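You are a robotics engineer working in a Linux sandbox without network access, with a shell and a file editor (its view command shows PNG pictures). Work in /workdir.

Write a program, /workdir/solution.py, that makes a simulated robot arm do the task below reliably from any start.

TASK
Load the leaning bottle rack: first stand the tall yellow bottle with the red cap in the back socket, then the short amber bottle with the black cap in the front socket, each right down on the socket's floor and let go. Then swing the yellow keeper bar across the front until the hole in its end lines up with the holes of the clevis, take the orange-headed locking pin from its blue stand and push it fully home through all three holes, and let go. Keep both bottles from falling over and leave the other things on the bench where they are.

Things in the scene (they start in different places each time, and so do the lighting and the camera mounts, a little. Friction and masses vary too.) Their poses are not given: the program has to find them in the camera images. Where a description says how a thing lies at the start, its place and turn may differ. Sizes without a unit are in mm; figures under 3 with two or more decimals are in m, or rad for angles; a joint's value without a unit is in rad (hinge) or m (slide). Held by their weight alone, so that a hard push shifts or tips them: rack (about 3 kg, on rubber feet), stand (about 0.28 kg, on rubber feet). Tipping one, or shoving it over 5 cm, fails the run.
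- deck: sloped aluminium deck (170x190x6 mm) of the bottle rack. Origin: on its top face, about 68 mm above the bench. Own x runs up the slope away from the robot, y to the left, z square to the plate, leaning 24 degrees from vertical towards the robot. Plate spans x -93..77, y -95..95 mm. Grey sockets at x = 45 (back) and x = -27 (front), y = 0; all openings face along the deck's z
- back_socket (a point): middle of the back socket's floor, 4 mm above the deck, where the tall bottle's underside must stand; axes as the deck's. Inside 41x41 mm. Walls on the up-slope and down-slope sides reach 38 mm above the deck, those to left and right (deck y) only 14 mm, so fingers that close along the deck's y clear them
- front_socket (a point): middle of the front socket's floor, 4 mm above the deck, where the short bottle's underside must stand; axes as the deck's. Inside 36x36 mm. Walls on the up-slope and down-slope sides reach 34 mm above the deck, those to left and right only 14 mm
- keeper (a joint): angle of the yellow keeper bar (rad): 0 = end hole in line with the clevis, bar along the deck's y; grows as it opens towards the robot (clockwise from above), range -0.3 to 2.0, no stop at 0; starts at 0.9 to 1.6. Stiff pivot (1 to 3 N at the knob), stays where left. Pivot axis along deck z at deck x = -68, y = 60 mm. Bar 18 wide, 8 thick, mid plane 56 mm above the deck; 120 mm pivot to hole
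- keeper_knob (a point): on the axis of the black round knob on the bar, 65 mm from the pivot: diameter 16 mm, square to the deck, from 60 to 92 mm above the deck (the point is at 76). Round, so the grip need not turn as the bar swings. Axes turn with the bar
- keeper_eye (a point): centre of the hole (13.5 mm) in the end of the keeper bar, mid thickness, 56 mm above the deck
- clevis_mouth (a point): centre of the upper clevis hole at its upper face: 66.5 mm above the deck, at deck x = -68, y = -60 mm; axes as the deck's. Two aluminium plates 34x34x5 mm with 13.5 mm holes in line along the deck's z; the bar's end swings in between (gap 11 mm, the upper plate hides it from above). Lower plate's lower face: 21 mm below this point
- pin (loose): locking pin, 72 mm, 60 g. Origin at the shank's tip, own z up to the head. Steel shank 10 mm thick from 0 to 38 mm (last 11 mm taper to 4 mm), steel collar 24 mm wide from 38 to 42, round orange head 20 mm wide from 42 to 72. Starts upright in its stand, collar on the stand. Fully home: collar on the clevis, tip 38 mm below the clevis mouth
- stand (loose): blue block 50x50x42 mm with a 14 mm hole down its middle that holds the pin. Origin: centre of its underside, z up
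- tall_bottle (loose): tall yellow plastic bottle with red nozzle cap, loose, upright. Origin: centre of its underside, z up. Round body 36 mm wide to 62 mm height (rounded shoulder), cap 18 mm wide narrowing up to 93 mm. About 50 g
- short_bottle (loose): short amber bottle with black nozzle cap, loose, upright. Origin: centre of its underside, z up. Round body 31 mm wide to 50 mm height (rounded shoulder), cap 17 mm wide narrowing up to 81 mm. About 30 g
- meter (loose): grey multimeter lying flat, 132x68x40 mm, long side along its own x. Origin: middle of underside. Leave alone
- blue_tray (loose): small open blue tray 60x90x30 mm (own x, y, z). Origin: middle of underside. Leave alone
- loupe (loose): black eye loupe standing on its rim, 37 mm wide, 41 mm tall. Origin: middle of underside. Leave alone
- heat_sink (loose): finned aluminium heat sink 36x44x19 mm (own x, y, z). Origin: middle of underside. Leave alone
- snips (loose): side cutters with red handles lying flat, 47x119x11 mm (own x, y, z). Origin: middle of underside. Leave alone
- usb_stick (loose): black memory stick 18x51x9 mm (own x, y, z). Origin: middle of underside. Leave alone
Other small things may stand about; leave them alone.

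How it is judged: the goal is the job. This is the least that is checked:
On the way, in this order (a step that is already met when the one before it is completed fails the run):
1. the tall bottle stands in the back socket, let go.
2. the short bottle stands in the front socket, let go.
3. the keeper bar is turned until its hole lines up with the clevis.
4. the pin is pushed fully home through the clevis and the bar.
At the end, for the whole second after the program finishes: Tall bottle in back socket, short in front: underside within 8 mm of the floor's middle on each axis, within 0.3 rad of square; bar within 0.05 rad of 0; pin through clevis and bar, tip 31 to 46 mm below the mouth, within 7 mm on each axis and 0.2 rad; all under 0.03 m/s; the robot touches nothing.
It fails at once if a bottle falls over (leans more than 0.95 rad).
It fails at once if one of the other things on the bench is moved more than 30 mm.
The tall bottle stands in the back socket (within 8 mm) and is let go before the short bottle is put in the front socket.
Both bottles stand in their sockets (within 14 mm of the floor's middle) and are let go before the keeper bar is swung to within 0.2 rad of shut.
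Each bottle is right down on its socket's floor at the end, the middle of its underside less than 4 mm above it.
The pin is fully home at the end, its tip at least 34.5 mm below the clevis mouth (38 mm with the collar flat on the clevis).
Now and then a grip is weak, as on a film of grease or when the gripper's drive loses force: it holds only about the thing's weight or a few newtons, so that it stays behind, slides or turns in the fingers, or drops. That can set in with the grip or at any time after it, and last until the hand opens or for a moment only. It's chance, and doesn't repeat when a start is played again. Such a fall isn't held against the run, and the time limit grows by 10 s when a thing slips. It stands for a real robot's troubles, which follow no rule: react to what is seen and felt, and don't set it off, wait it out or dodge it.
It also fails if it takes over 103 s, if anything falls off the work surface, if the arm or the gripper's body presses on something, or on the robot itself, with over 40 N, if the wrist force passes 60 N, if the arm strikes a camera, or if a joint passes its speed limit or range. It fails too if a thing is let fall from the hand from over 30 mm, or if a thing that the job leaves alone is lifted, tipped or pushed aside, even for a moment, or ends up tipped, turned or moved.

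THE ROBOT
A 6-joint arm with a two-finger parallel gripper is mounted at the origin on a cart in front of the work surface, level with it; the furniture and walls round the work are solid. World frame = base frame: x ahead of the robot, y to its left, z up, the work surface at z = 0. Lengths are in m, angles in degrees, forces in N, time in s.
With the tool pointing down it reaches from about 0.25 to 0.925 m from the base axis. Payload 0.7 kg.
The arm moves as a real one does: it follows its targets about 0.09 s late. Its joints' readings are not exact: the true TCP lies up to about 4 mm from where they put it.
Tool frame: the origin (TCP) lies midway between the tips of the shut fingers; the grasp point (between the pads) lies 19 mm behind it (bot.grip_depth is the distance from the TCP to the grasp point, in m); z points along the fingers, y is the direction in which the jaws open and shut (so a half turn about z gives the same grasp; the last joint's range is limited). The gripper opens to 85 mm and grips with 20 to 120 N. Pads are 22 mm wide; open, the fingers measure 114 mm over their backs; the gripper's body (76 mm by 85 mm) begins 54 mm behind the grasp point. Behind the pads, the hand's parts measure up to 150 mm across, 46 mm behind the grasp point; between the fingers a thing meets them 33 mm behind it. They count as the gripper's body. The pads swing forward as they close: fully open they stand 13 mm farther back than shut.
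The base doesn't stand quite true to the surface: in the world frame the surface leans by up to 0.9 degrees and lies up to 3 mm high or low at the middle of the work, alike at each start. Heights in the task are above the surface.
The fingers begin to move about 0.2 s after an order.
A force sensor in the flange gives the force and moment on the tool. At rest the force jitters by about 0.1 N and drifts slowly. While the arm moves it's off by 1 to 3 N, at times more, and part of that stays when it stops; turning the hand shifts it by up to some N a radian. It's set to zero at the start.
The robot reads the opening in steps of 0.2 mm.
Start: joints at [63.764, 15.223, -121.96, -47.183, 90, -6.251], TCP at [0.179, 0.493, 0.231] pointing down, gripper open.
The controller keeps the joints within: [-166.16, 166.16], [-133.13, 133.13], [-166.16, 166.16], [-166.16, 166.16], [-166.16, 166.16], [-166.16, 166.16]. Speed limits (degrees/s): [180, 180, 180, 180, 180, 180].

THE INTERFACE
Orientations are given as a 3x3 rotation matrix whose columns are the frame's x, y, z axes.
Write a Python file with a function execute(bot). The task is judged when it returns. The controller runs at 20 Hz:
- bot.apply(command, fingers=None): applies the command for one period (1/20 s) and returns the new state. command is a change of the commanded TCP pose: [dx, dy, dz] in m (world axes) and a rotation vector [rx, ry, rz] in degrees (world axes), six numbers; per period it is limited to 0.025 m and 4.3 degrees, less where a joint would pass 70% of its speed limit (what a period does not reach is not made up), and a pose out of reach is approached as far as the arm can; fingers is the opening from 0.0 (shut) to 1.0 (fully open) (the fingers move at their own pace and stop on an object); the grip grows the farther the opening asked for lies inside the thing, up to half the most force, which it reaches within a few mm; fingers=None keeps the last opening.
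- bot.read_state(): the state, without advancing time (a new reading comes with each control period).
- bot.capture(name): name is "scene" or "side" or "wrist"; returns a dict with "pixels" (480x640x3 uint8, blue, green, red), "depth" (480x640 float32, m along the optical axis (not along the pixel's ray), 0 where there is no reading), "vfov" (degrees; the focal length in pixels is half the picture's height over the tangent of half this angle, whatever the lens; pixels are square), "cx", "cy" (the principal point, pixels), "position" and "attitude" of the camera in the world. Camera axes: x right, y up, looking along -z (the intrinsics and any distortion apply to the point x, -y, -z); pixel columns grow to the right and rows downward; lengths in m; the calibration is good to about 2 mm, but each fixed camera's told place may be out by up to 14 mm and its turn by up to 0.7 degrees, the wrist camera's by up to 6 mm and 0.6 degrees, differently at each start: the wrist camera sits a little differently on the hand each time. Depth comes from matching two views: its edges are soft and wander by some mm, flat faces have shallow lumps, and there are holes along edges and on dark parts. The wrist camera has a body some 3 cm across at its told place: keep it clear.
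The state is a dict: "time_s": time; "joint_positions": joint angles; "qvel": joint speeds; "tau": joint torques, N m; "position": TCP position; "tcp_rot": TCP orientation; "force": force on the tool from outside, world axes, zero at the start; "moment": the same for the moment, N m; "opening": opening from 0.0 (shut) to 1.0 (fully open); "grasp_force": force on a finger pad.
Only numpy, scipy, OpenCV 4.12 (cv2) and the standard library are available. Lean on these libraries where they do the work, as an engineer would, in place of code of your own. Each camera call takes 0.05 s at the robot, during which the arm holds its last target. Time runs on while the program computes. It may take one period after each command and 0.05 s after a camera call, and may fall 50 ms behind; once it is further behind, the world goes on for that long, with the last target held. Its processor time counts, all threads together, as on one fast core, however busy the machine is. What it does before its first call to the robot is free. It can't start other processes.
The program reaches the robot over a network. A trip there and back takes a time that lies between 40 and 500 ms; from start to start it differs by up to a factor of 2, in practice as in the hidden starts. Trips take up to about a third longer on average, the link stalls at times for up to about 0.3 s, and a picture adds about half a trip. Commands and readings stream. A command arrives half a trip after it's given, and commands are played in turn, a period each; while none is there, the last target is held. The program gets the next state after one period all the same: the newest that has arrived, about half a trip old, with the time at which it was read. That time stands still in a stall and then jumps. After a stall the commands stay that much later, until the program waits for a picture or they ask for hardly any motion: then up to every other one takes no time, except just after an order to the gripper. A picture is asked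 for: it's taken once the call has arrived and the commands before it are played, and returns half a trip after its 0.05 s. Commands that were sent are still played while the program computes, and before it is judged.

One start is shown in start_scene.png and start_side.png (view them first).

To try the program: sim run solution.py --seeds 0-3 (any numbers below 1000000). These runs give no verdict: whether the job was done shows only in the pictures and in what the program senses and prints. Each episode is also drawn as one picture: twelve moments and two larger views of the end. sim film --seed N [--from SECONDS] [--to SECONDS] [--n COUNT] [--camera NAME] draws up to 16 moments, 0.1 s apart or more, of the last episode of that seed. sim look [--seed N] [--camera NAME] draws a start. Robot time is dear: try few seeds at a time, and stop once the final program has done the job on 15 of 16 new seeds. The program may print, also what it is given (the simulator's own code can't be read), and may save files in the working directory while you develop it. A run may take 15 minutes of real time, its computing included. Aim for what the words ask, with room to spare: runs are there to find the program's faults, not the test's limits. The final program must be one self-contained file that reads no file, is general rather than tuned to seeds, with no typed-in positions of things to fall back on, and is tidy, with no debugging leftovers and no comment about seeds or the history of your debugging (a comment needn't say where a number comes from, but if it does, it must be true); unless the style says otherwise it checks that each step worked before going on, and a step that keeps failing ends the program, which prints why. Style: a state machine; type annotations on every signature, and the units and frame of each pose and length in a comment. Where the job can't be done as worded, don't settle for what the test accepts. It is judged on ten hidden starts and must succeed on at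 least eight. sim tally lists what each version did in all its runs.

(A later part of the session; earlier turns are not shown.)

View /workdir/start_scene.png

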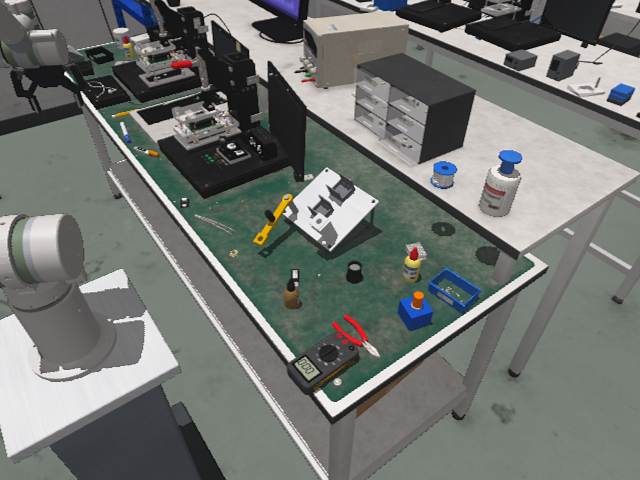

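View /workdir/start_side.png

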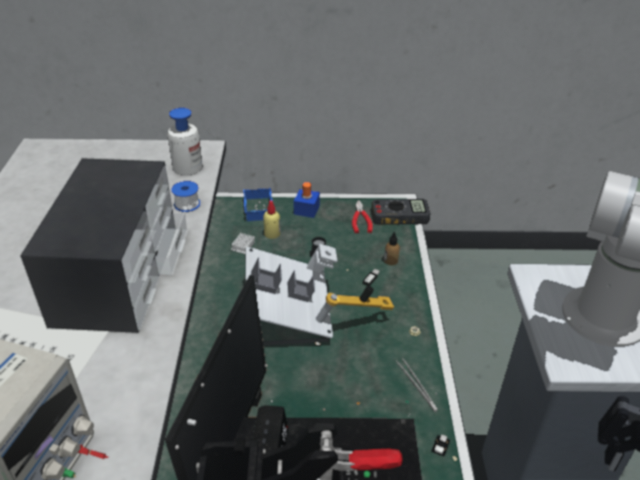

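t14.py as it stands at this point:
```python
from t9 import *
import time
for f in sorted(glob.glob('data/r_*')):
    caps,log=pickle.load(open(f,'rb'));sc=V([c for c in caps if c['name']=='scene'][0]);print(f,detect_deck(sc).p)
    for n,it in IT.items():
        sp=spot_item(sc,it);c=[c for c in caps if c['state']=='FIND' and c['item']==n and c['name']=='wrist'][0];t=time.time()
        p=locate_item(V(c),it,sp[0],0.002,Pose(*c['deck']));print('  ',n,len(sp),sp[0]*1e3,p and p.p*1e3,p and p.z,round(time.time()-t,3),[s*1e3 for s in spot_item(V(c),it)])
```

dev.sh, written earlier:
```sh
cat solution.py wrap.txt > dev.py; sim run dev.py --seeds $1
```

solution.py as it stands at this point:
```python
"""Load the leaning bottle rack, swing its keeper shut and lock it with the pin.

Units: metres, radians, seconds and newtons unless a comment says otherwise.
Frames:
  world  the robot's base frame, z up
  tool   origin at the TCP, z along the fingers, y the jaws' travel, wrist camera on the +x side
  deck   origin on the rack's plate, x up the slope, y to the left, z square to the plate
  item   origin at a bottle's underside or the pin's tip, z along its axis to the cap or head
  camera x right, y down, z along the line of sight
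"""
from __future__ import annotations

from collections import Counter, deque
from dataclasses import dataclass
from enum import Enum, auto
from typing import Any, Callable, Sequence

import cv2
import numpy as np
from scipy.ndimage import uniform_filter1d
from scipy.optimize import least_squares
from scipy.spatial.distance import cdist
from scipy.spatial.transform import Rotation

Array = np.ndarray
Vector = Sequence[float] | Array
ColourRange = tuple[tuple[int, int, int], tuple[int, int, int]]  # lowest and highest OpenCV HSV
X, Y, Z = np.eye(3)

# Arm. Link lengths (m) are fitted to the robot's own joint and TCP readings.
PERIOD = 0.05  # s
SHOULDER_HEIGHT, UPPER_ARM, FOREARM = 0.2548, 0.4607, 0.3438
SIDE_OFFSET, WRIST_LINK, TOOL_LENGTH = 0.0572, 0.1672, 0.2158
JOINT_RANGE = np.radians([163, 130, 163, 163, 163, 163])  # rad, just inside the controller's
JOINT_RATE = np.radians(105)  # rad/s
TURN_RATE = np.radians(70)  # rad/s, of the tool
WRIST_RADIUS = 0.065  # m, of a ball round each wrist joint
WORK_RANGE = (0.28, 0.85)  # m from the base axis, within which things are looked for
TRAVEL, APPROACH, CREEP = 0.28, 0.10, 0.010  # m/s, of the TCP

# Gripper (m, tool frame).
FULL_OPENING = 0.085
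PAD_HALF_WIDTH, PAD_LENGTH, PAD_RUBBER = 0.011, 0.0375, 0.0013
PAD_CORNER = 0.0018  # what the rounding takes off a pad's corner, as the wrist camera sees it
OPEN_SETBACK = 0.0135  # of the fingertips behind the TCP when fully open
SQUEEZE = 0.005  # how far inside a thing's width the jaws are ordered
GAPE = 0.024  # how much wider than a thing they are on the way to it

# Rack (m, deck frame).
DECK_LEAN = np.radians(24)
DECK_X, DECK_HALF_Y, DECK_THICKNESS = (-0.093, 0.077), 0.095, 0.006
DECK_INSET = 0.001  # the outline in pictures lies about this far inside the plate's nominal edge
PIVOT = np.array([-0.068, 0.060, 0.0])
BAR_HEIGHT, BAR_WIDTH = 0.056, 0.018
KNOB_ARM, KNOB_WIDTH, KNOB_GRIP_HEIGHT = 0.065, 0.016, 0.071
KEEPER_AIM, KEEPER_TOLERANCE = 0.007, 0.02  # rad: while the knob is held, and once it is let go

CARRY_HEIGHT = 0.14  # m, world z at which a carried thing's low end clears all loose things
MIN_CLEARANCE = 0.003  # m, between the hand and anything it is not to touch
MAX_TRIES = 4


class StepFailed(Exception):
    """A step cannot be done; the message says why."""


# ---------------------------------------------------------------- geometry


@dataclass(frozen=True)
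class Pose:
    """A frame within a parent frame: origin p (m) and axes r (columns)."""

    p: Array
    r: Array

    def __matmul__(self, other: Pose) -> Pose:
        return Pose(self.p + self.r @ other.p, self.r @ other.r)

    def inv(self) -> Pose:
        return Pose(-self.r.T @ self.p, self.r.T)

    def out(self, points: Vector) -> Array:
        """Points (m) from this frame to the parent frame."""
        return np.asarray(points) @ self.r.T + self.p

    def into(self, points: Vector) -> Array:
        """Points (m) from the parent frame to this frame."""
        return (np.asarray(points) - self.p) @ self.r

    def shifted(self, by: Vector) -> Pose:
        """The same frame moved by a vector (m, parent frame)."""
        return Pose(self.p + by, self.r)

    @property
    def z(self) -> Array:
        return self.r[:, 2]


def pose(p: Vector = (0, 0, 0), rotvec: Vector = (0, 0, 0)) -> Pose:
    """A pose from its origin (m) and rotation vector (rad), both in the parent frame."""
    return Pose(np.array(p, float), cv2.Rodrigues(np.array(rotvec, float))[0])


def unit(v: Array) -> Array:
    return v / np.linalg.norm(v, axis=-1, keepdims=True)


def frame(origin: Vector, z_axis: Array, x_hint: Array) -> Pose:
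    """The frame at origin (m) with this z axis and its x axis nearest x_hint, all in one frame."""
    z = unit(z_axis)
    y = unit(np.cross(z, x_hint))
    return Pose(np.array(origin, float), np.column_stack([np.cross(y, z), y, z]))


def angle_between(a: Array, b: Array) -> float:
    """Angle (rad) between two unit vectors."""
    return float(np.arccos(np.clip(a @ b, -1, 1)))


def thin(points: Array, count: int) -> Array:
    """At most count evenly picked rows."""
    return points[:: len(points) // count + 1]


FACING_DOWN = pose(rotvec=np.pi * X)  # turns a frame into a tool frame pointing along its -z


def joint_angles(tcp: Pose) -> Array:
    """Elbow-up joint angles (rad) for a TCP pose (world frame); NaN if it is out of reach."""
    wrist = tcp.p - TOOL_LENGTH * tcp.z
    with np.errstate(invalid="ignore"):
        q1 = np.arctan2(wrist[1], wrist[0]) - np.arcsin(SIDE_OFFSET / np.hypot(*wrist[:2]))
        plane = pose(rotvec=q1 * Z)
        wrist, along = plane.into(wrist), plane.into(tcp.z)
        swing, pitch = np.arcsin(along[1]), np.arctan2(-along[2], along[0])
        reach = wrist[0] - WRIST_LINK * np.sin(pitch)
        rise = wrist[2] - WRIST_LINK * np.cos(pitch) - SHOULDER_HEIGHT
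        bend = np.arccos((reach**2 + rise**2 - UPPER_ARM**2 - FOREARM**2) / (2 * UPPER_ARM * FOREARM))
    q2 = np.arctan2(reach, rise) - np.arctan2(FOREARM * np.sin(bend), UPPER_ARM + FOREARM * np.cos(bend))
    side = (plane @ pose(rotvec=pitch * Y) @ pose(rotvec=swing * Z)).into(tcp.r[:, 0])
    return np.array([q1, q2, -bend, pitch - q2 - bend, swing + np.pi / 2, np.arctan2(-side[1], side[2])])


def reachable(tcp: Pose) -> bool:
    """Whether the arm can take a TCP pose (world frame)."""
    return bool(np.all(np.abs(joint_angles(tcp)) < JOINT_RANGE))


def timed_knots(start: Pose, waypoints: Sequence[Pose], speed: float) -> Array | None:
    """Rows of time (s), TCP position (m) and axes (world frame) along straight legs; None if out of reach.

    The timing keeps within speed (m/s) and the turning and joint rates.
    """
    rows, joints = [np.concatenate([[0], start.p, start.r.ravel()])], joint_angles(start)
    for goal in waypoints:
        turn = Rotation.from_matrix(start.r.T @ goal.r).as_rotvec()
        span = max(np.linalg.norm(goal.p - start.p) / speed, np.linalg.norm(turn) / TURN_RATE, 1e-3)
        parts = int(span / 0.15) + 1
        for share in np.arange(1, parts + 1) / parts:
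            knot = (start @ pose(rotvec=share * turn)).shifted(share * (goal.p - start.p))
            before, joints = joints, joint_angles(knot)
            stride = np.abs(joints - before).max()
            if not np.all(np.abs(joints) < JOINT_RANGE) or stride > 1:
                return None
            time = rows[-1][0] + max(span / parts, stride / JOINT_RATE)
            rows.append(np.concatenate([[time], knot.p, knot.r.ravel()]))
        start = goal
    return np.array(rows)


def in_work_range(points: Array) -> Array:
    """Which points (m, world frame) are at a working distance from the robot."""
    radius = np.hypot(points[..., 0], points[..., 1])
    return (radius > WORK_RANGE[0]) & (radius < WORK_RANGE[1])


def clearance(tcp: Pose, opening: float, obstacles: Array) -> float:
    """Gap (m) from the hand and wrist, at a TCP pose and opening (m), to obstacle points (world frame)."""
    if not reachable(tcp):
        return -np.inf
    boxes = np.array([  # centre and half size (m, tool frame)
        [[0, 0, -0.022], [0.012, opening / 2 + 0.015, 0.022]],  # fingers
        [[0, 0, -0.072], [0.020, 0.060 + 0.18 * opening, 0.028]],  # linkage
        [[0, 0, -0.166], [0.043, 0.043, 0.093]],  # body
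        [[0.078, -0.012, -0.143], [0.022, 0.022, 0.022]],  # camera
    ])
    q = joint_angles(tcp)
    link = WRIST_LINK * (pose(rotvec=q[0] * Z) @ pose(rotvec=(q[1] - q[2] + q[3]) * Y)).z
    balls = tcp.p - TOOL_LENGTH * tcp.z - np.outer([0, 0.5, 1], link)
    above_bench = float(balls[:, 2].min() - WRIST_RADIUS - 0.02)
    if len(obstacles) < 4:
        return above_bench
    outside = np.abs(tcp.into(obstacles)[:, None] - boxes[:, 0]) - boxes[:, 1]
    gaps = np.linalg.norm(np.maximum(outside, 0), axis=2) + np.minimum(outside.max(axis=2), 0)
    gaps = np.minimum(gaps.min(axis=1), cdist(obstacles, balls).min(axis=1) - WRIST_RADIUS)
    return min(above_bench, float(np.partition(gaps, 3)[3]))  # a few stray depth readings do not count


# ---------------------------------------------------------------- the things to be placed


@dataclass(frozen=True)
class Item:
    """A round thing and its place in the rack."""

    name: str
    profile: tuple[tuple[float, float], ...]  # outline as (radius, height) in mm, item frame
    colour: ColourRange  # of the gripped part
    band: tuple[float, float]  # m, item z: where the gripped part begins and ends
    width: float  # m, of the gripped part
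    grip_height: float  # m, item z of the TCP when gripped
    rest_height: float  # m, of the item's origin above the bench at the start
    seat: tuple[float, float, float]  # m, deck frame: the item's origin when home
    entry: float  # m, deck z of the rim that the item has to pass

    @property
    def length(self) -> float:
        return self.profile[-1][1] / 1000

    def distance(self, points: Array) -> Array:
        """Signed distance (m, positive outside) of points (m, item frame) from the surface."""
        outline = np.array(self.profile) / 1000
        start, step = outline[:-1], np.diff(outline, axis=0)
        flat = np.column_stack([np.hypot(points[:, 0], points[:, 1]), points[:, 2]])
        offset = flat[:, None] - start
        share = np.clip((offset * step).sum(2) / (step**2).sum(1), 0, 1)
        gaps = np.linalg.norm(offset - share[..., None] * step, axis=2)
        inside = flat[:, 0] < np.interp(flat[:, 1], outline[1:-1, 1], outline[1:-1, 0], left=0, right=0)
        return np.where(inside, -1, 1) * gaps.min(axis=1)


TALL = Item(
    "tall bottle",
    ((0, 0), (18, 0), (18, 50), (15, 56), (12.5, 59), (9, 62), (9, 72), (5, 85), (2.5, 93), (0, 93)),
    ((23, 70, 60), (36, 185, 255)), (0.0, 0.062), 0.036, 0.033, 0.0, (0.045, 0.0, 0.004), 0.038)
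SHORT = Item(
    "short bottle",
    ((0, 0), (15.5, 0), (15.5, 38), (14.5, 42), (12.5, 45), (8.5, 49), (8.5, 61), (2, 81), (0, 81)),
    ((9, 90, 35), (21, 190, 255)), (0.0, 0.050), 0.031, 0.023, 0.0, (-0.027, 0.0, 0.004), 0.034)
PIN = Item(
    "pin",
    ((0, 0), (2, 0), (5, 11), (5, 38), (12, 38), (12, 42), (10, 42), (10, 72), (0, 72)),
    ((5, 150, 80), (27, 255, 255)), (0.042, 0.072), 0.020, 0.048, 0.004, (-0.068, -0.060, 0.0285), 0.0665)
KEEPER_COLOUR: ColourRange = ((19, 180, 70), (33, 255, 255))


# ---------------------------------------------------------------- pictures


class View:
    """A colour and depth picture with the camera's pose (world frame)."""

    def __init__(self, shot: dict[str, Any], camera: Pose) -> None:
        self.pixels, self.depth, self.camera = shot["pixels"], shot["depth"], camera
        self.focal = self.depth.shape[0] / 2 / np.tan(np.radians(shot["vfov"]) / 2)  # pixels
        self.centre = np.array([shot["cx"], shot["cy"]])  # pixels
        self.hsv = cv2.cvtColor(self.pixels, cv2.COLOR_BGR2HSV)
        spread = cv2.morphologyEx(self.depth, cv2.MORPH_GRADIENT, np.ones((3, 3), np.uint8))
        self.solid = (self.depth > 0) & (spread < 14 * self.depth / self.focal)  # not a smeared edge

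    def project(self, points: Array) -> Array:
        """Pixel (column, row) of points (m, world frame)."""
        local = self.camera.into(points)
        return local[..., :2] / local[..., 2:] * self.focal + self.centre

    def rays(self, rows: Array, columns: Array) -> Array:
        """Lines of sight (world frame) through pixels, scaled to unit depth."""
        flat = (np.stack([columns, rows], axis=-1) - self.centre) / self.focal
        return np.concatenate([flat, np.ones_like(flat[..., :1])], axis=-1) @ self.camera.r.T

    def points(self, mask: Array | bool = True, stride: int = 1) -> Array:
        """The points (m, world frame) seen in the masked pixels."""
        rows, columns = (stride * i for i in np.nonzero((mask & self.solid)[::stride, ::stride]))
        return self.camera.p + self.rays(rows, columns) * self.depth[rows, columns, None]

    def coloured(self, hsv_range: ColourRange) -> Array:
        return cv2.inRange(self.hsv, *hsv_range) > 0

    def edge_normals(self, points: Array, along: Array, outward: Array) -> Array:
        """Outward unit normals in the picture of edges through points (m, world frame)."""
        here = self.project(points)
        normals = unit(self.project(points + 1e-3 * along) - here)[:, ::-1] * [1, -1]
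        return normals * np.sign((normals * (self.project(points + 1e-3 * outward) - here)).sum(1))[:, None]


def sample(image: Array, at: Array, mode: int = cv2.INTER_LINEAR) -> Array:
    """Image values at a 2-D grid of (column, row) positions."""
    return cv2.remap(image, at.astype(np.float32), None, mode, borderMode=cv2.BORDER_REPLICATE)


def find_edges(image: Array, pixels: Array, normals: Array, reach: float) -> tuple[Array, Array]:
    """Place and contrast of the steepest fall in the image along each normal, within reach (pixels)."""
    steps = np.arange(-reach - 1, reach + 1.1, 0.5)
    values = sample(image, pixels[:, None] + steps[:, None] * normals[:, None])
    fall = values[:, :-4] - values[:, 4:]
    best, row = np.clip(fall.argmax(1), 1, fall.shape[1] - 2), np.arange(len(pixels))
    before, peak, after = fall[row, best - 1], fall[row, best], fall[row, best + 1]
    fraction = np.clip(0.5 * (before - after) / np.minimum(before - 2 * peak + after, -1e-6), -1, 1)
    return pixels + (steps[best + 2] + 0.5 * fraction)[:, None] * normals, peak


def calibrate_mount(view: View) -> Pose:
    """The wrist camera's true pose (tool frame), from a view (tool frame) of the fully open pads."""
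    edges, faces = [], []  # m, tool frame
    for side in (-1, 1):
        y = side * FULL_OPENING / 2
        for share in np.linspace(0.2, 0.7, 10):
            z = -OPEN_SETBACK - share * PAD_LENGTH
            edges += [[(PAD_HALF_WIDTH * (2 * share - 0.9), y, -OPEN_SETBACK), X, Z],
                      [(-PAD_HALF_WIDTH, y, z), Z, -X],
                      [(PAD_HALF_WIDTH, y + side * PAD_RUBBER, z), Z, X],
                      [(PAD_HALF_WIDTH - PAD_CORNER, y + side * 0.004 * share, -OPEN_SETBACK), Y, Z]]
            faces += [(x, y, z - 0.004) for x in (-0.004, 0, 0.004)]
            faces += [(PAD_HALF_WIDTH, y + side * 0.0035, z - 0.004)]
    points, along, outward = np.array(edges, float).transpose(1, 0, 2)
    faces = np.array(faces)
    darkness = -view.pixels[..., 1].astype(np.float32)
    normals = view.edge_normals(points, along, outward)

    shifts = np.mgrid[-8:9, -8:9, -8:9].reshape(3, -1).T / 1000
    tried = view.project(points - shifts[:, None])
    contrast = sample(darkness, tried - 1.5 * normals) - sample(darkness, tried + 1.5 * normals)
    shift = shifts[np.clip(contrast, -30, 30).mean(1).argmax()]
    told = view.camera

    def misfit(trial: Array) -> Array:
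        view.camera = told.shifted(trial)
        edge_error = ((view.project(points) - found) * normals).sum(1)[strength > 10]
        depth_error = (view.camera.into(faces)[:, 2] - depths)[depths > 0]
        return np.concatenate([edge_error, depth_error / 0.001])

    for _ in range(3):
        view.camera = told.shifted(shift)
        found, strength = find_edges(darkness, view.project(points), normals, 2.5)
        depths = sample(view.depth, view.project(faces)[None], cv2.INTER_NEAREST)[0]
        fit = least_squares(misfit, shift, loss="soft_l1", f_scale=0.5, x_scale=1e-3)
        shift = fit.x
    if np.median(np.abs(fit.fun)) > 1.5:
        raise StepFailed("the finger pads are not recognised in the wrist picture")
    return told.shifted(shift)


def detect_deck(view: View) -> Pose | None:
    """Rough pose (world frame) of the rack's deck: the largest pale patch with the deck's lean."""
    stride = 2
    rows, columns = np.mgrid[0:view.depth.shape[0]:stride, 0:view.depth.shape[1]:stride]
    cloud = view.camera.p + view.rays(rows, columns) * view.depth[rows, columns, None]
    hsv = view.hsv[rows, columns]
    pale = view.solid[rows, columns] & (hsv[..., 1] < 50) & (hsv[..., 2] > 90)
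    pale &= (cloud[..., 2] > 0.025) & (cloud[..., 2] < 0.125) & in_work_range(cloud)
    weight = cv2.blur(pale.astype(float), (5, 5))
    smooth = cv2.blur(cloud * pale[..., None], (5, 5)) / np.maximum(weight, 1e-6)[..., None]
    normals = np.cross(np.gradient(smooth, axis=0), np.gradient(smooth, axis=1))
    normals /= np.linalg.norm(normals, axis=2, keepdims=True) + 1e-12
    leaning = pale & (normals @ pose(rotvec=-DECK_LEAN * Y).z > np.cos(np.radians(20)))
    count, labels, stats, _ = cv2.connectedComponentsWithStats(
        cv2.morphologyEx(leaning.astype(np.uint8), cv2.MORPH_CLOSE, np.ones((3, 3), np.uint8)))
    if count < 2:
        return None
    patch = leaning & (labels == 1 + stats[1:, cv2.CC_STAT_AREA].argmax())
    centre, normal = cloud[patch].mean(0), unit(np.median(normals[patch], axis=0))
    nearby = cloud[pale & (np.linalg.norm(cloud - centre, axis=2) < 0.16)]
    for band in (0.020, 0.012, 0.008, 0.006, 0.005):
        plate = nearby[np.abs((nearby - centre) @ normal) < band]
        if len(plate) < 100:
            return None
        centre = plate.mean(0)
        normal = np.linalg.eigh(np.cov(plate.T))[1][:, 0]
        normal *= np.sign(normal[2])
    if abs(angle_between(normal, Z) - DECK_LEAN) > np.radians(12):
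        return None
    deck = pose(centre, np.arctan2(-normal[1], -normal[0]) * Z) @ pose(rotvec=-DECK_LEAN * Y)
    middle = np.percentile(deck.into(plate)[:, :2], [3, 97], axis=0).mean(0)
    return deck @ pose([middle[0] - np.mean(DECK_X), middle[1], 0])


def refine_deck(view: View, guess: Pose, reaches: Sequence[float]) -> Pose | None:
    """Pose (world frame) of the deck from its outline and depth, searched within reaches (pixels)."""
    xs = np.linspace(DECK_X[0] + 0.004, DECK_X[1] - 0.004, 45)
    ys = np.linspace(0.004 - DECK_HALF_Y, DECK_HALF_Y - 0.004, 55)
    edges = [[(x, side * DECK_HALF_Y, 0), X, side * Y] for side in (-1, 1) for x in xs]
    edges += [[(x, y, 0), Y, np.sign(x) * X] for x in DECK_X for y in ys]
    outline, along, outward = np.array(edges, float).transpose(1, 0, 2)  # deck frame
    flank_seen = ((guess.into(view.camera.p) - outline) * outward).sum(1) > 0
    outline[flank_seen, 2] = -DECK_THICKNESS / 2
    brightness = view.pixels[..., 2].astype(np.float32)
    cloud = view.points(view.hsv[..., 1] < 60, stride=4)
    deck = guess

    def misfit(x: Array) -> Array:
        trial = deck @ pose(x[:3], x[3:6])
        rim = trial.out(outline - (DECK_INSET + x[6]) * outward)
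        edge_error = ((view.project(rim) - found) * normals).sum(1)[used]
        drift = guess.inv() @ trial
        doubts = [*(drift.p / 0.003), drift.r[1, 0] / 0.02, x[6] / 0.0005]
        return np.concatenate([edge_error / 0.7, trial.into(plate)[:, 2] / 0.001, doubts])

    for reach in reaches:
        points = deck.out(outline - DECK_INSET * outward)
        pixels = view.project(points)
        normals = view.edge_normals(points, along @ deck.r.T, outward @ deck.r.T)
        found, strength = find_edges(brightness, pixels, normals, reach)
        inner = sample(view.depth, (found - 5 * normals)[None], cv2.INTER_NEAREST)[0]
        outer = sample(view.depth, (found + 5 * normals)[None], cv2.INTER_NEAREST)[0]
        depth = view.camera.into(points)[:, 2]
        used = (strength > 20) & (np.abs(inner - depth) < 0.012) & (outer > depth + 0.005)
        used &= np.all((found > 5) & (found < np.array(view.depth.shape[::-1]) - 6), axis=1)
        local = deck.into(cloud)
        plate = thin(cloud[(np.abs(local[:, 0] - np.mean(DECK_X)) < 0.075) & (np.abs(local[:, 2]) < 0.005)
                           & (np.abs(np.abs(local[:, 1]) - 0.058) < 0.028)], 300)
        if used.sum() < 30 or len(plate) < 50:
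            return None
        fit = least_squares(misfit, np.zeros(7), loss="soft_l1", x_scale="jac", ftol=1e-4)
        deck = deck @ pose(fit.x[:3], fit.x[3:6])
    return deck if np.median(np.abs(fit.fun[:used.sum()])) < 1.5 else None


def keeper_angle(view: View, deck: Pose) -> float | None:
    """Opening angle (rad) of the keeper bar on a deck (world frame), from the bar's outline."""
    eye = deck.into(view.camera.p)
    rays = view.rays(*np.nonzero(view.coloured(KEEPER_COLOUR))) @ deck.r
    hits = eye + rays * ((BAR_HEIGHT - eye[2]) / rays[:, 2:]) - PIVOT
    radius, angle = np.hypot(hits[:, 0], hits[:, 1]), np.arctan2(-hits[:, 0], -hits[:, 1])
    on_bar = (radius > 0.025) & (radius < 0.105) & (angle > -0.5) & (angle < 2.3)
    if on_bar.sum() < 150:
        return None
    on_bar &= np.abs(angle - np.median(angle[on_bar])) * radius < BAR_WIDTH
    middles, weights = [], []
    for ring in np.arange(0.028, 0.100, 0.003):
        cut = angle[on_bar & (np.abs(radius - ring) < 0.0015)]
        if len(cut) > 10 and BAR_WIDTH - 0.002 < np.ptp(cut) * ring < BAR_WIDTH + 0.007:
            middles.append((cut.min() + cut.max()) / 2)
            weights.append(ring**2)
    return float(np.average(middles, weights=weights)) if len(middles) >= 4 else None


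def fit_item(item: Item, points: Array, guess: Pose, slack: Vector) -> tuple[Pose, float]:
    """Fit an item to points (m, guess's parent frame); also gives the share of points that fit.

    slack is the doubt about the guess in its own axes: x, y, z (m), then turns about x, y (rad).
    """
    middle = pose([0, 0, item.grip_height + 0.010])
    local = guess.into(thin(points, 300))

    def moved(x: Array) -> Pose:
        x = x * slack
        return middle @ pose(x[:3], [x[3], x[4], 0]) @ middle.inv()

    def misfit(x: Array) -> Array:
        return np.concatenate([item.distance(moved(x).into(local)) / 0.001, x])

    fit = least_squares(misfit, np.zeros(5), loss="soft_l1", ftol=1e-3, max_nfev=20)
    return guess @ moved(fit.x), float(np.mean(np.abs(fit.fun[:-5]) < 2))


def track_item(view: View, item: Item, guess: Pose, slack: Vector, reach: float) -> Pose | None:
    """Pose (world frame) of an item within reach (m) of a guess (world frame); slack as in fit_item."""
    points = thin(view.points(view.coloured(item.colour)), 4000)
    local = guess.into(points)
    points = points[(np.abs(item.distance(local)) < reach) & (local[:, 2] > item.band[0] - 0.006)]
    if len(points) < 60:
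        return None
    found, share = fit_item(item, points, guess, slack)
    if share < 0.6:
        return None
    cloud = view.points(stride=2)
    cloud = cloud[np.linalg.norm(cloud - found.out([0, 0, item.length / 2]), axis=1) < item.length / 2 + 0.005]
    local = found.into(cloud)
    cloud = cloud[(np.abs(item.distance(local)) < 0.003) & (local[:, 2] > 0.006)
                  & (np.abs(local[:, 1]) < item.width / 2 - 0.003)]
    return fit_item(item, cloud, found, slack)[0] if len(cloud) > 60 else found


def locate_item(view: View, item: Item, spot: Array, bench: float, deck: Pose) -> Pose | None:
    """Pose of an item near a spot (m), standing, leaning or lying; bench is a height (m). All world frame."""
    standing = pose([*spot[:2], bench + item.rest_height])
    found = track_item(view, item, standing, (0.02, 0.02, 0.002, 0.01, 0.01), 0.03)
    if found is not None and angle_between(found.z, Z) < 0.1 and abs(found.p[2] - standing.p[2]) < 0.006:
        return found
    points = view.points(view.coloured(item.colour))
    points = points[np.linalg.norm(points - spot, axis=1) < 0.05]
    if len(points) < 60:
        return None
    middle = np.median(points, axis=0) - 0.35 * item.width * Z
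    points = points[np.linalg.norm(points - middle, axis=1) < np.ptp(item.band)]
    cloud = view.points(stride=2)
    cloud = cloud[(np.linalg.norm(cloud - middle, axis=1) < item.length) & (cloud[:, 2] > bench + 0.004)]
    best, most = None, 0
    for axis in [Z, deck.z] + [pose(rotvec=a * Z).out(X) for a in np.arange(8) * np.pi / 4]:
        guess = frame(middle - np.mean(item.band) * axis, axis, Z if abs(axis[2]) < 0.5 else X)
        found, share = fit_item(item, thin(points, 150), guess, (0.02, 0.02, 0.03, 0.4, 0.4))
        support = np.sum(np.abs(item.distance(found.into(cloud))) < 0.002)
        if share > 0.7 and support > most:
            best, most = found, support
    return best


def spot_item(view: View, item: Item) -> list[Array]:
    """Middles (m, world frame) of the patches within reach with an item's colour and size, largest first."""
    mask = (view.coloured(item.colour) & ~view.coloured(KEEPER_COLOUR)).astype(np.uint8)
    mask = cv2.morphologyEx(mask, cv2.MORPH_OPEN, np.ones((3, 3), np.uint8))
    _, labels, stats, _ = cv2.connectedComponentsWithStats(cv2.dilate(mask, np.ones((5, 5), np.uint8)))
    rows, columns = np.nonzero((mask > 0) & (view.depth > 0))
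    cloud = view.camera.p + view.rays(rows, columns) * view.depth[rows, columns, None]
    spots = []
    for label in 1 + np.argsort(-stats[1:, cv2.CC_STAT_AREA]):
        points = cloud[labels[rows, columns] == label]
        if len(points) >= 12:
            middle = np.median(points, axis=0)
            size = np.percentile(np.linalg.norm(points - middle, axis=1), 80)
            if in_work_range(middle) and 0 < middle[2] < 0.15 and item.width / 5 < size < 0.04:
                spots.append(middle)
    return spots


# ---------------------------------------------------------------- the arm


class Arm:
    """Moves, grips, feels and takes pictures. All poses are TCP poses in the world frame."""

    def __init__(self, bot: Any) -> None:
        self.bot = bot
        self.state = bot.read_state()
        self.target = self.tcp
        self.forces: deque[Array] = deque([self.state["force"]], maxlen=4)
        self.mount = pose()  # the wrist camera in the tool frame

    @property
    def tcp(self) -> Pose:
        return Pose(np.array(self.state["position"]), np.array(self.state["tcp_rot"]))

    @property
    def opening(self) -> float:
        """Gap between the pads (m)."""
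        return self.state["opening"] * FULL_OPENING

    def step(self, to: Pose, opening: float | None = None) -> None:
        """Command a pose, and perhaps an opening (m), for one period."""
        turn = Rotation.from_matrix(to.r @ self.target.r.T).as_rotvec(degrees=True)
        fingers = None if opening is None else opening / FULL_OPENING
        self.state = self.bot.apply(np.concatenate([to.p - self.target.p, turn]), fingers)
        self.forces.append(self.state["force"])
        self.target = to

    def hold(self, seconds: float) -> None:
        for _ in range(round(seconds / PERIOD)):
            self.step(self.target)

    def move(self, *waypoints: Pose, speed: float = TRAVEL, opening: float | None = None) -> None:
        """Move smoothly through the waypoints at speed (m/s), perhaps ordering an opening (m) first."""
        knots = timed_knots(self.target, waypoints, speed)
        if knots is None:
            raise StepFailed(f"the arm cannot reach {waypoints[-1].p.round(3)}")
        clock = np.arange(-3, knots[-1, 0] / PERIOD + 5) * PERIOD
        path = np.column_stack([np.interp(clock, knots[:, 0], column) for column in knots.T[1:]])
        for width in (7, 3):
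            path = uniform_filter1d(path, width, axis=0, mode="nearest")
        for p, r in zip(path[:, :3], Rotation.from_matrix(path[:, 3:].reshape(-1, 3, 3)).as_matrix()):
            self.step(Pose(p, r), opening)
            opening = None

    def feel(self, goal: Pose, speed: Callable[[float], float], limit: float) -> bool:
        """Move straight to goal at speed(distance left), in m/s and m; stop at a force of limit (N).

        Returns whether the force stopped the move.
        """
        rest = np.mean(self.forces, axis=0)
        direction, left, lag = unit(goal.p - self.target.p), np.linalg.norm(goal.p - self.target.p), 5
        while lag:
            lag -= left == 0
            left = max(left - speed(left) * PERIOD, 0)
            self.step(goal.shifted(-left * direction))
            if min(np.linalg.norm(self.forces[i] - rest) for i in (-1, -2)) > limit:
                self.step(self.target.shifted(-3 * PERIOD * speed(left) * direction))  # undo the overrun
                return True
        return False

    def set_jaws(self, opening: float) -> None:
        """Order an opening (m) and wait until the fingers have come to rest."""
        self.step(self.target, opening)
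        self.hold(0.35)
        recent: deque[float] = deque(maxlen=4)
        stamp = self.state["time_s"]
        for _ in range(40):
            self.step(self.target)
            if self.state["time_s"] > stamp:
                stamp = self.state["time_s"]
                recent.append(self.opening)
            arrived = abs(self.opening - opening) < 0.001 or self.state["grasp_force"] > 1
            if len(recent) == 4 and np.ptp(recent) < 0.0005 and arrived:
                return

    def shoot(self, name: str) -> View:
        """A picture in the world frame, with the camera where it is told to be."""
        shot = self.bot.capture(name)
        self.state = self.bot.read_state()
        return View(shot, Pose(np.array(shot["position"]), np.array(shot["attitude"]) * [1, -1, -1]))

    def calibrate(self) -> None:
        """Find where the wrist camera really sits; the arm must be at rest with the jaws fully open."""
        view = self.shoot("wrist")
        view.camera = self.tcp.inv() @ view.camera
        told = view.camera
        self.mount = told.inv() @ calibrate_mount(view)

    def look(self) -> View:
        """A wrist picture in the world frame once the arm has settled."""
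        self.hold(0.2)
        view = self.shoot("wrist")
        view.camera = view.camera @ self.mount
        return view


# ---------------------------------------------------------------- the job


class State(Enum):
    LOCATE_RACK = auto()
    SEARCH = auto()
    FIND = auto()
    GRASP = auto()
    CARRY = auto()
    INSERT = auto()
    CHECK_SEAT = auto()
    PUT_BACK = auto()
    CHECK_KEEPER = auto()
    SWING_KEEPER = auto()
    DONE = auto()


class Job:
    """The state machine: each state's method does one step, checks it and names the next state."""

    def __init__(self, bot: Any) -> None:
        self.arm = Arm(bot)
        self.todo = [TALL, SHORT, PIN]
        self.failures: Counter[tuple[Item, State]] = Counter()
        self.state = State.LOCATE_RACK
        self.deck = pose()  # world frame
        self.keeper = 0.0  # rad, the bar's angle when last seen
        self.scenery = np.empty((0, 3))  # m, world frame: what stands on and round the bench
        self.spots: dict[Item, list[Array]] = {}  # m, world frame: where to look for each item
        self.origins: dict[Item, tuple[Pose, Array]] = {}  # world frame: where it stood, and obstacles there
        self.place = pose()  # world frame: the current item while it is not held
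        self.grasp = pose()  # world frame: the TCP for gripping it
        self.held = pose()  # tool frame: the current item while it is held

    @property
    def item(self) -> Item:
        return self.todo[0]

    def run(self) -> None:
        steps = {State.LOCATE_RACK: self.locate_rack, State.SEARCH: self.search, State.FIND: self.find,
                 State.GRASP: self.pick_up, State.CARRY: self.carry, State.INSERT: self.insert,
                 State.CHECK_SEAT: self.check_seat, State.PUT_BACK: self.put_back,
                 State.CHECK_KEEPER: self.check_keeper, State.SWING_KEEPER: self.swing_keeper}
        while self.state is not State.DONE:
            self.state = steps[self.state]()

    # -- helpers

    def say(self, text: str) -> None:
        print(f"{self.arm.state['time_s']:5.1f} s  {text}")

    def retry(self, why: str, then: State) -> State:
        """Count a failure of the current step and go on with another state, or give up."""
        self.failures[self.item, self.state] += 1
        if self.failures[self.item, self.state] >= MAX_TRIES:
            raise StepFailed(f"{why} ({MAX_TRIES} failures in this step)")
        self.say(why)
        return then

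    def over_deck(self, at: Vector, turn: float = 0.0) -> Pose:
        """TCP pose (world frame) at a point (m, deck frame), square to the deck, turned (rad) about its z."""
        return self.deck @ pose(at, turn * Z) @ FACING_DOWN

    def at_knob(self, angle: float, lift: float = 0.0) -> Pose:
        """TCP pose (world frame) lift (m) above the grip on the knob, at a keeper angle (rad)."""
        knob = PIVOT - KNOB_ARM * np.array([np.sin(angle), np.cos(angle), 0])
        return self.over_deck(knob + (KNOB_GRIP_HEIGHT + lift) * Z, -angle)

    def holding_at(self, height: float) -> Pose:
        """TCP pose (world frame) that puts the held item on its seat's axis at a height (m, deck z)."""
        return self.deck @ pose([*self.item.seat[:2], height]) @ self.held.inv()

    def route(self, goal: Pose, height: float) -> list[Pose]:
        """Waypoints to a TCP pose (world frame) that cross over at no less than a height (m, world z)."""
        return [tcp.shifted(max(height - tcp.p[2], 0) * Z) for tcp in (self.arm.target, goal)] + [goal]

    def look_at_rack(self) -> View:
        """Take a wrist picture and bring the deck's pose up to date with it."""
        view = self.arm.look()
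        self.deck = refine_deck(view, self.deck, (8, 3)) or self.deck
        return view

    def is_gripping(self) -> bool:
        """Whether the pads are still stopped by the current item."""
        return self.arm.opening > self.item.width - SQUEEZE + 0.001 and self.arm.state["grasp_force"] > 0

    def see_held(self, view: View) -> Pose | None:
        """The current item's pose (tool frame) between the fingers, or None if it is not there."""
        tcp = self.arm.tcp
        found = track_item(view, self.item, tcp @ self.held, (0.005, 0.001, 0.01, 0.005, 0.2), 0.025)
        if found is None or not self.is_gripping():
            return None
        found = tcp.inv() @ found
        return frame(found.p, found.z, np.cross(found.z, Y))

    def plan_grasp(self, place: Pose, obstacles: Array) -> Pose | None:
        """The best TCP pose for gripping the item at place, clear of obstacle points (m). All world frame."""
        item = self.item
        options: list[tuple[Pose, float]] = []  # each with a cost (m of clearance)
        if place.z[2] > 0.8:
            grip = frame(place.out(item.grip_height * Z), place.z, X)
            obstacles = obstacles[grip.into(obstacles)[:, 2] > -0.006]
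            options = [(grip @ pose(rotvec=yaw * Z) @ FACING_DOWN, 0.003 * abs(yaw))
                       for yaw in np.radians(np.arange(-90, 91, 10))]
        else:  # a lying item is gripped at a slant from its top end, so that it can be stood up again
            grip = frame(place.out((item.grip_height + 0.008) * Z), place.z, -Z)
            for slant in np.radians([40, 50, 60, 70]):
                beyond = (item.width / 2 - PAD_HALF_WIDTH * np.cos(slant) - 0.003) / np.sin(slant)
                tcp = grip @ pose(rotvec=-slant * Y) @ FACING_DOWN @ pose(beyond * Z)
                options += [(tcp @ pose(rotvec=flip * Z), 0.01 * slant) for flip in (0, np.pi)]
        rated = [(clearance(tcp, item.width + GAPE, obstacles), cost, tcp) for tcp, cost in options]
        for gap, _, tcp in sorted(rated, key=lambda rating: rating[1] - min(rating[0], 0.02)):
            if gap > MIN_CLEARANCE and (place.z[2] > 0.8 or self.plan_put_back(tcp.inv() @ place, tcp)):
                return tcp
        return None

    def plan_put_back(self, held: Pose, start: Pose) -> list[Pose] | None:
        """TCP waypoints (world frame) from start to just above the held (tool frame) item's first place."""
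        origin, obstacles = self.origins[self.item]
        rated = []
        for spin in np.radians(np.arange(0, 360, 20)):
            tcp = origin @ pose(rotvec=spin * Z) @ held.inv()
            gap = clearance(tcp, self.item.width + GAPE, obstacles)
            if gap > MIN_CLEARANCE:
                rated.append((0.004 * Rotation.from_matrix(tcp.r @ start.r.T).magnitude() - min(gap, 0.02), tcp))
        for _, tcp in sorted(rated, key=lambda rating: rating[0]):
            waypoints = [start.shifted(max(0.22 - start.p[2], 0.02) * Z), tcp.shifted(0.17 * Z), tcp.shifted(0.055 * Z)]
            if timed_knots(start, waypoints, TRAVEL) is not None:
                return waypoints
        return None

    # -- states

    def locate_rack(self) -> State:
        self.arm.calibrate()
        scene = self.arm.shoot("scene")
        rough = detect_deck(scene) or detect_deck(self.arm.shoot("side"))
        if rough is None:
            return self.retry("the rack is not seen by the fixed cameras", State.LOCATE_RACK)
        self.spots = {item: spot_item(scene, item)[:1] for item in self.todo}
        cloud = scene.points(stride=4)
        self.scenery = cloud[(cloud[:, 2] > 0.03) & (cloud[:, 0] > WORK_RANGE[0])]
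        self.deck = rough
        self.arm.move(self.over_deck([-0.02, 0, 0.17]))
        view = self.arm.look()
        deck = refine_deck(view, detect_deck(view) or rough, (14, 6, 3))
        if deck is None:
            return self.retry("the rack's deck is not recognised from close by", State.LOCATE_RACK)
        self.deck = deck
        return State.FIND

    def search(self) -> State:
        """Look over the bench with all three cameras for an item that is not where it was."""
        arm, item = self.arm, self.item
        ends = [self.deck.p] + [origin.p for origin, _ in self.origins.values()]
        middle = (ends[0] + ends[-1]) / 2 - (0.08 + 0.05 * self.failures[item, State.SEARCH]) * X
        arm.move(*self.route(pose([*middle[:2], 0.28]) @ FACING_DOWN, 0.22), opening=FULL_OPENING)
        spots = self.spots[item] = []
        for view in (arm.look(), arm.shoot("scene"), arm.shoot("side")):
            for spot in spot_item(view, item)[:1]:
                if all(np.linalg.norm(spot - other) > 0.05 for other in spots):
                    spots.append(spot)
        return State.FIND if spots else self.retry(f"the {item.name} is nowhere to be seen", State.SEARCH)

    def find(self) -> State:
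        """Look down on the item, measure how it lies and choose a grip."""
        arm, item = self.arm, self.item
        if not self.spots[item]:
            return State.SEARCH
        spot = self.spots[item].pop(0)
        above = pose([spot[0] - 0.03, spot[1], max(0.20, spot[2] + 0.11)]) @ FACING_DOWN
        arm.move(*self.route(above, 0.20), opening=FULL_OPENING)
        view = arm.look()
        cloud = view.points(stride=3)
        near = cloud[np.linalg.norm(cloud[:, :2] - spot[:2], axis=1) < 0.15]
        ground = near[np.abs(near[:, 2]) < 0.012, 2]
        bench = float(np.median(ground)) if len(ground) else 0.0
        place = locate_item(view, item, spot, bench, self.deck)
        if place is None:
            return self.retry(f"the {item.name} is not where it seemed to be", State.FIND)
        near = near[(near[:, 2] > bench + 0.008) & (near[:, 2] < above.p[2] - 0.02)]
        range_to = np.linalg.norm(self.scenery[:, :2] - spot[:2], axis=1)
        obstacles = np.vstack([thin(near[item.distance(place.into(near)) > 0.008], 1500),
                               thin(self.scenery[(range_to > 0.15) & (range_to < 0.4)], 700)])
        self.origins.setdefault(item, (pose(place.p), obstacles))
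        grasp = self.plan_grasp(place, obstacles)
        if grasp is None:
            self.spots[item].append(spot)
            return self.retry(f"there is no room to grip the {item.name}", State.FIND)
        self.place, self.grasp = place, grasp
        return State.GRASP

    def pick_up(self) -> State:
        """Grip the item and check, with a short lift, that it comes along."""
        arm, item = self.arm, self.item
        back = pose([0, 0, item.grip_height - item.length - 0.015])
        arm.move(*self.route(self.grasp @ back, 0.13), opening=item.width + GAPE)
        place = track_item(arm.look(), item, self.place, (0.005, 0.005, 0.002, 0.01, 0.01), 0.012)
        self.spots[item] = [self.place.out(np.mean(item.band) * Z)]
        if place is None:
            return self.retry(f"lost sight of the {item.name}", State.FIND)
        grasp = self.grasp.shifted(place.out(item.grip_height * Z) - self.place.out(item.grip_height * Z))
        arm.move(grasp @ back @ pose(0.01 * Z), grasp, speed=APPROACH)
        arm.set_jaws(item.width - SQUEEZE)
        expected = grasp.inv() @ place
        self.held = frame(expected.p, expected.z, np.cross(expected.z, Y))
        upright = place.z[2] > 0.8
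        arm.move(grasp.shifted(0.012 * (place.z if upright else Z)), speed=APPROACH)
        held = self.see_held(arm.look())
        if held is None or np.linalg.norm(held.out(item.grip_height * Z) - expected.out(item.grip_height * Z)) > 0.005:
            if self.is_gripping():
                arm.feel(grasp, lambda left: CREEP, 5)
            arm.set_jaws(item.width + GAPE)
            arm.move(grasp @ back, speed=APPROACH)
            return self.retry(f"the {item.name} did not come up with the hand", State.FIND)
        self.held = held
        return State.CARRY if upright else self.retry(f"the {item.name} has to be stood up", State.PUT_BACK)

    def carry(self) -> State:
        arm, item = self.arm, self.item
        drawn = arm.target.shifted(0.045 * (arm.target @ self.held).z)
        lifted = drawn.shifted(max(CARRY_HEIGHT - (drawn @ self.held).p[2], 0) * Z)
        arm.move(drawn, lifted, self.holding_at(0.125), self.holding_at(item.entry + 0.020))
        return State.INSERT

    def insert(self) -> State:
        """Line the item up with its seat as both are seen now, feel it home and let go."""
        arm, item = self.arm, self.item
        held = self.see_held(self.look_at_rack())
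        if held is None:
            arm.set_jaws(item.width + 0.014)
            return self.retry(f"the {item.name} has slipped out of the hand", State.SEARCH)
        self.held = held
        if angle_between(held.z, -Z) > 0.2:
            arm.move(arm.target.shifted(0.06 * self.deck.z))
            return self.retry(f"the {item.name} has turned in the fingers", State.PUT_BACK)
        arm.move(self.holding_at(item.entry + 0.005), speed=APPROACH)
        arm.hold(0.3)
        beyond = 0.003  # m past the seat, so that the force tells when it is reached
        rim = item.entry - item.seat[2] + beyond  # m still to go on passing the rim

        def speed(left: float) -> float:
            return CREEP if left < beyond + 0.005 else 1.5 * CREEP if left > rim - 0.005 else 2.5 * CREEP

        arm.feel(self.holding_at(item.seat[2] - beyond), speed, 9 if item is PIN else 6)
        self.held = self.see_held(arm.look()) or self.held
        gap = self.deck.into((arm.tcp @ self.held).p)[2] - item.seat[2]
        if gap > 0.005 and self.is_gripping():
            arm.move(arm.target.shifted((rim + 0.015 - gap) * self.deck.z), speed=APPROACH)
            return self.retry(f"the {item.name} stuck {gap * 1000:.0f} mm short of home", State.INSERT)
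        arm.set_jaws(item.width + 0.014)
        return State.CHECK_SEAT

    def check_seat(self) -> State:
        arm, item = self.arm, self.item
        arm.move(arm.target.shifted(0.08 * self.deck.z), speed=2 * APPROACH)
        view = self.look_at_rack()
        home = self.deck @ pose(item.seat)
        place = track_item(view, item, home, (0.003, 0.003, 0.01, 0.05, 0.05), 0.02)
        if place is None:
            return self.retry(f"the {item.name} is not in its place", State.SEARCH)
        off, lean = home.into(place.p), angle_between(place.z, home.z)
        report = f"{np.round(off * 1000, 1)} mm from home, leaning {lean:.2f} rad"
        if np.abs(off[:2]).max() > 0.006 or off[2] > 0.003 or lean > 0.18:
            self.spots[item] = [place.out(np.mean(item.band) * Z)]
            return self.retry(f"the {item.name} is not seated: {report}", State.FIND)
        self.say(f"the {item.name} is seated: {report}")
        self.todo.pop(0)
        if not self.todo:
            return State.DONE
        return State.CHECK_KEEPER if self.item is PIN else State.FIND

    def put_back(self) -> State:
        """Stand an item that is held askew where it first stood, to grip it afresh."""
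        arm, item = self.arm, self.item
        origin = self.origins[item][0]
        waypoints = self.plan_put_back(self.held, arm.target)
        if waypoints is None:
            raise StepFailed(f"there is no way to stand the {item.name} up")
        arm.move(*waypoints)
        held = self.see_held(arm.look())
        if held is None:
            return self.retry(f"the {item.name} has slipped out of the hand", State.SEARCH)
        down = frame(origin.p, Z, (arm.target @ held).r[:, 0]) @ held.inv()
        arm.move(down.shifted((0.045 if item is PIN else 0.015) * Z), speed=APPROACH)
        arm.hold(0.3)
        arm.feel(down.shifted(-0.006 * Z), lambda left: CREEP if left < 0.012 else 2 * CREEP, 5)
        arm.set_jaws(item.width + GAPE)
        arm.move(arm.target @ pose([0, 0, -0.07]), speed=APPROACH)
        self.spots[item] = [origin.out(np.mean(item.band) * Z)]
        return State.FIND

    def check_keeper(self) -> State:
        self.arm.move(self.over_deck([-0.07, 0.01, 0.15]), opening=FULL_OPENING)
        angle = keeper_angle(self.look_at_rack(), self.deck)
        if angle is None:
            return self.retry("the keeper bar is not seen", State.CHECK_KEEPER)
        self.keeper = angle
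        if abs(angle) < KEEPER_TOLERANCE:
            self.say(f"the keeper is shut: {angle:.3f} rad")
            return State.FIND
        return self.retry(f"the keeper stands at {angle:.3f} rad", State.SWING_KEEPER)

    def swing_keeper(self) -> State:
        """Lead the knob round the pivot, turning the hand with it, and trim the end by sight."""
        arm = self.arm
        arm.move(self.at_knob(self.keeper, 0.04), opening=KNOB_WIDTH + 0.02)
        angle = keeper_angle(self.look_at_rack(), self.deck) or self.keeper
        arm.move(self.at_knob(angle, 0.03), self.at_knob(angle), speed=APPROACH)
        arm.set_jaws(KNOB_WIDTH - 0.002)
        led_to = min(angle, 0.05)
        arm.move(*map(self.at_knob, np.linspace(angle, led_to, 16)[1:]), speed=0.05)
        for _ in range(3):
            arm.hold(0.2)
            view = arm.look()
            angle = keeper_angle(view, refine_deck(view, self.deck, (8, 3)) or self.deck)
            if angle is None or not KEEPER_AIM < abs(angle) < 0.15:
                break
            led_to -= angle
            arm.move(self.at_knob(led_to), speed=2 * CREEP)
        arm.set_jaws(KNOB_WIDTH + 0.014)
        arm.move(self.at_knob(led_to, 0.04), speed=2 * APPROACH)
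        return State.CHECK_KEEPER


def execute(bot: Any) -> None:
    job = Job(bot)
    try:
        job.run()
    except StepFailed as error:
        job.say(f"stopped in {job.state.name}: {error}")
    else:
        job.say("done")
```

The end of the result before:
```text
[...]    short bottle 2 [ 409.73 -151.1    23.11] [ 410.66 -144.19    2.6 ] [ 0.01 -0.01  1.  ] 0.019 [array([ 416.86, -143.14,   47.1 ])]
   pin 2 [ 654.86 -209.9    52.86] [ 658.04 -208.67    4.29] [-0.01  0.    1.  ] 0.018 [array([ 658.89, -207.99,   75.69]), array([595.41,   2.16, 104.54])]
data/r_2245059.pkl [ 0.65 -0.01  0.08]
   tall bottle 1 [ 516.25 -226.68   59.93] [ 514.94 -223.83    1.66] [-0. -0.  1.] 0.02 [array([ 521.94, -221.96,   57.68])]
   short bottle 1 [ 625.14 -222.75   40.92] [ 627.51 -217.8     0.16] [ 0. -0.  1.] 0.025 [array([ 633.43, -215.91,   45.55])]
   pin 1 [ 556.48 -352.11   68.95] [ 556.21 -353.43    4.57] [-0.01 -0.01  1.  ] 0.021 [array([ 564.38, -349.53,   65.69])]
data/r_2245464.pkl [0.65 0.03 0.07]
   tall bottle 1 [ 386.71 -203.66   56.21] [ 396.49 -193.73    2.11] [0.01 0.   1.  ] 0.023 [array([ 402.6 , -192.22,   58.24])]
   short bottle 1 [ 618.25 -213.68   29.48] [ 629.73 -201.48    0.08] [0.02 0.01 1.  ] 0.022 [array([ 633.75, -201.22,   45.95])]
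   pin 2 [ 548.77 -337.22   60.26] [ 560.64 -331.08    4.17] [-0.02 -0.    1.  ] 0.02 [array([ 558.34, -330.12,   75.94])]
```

```bash
cd /workdir; python3 - <<'E'
s=open('solution.py').read()
s=s.replace('''    mask = (view.coloured(item.colour) & ~view.coloured(KEEPER_COLOUR)).astype(np.uint8)
    mask = cv2.morphologyEx(mask, cv2.MORPH_OPEN, np.ones((3, 3), np.uint8))
''','''    mask = view.coloured(item.colour) & ~view.coloured(KEEPER_COLOUR)
    if item is PIN:  # its range allows for glare and so overlaps the bottles'
        mask &= ~view.coloured(TALL.colour) & ~view.coloured(SHORT.colour)
    mask = cv2.morphologyEx(mask.astype(np.uint8), cv2.MORPH_OPEN, np.ones((3, 3), np.uint8))
''')
open('solution.py','w').write(s)
E
python3 t14.py | grep pin; mkdir -p old; mv data/r_* old/; bash dev.sh 0,2,6,8
```

```text
   pin 1 [ 415.64 -214.69   63.44] [ 411.05 -206.78    6.51] [-0.02  0.    1.  ] 0.021 [array([ 411.03, -206.57,   78.42])]
   pin 1 [ 430.67 -205.9    68.47] [ 441.88 -200.79    6.78] [-0.02 -0.    1.  ] 0.025 [array([ 442.19, -200.18,   78.6 ])]
   pin 1 [ 554.45 -314.65   70.11] [ 558.44 -307.47    5.64] [-0.01  0.    1.  ] 0.026 [array([ 556.66, -305.57,   77.32])]
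   pin 1 [ 654.94 -209.85   53.03] [ 658.02 -208.68    4.33] [-0.01  0.    1.  ] 0.019 [array([ 658.82, -207.92,   75.78])]
   pin 1 [ 556.35 -352.39   69.96] [ 556.21 -353.42    4.57] [-0.01 -0.01  1.  ] 0.021 [array([ 564.34, -349.31,   66.52])]
   pin 1 [ 548.63 -337.42   60.99] [ 560.65 -331.03    4.17] [-0.02 -0.    1.  ] 0.02 [array([ 558.3 , -330.19,   76.02])]
seed 0: ran (57.17 s, 0.19 s of it while the program computed)
  peaks (forces smoothed over 0.04 s; joint_speed as a share of its limit): {'wrist_N': 34.45, 'joint_speed': 0.41}
  printed:
     17.0 s  the tall bottle is seated: [-3.1  2.1  1.1] mm from home, leaning 0.00 rad
     31.6 s  the short bottle is seated: [-2.7  2.3  1. ] mm from home, leaning 0.02 rad
     32.6 s  the keeper stands at 1.475 rad
     42.5 s  the keeper is shut: 0.009 rad
     55.7 s  the pin is seated: [ 1.8 -2.3  0.3] mm from home, leaning 0.09 rad
     55.7 s  done
    q3 min -146.7 q4 min -128.3 deck [0.642 0.002 0.069] data/r_2249774.pkl
seed 2: ran (57.69 s, 0.12 s of it while the program computed)
  peaks (forces smoothed over 0.04 s; joint_speed as a share of its limit): {'wrist_N': 25.92, 'joint_speed': 0.39}
  printed:
     17.3 s  the tall bottle is seated: [-2.9 -0.1  0.5] mm from home, leaning 0.01 rad
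     32.1 s  the short bottle is seated: [-2.4 -0.1  0.1] mm from home, leaning 0.03 rad
     33.2 s  the keeper stands at 0.910 rad
     42.0 s  the keeper is shut: 0.017 rad
     56.2 s  the pin is seated: [-0.4 -0.5 -0.4] mm from home, leaning 0.03 rad
     56.2 s  done
    q3 min -148.5 q4 min -128.5 deck [0.628 0.043 0.069] data/r_2249783.pkl
seed 6: ran (56.78 s, 0.14 s of it while the program computed)
  peaks (forces smoothed over 0.04 s; joint_speed as a share of its limit): {'wrist_N': 26.91, 'joint_speed': 0.41}
  printed:
     16.9 s  the tall bottle is seated: [-3.9  0.5  1.2] mm from home, leaning 0.01 rad
     30.3 s  the short bottle is seated: [-3.8  1.7  1.1] mm from home, leaning 0.01 rad
     31.4 s  the keeper stands at 1.594 rad
     41.5 s  the keeper is shut: -0.005 rad
     55.3 s  the pin is seated: [ 0.6 -0.2 -0.3] mm from home, leaning 0.03 rad
     55.3 s  done
    q3 min -148.9 q4 min -131.0 deck [ 0.647 -0.018  0.069] data/r_2249777.pkl
seed 8: ran (58.3 s, 0.13 s of it while the program computed)
  peaks (forces smoothed over 0.04 s; joint_speed as a share of its limit): {'wrist_N': 29.03, 'joint_speed': 0.49}
  printed:
     17.6 s  the tall bottle is seated: [-3.3  0.1  0.6] mm from home, leaning 0.01 rad
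     32.7 s  the short bottle is seated: [-2.9 -1.2  0.4] mm from home, leaning 0.00 rad
     33.9 s  the keeper stands at 1.023 rad
     43.1 s  the keeper is shut: 0.014 rad
     56.8 s  the pin is seated: [ 0.7 -1.5 -0.1] mm from home, leaning 0.05 rad
     56.8 s  done
    q3 min -154.5 q4 min -136.0 deck [ 0.614 -0.006  0.069] data/r_2249833.pkl
seed 0 drawn, picture: /workdir/pics/film_16_0.png
seed 2 drawn, picture: /workdir/pics/film_16_2.png
seed 6 drawn, picture: /workdir/pics/film_16_6.png
seed 8 drawn, picture: /workdir/pics/film_16_8.png
4 run
```

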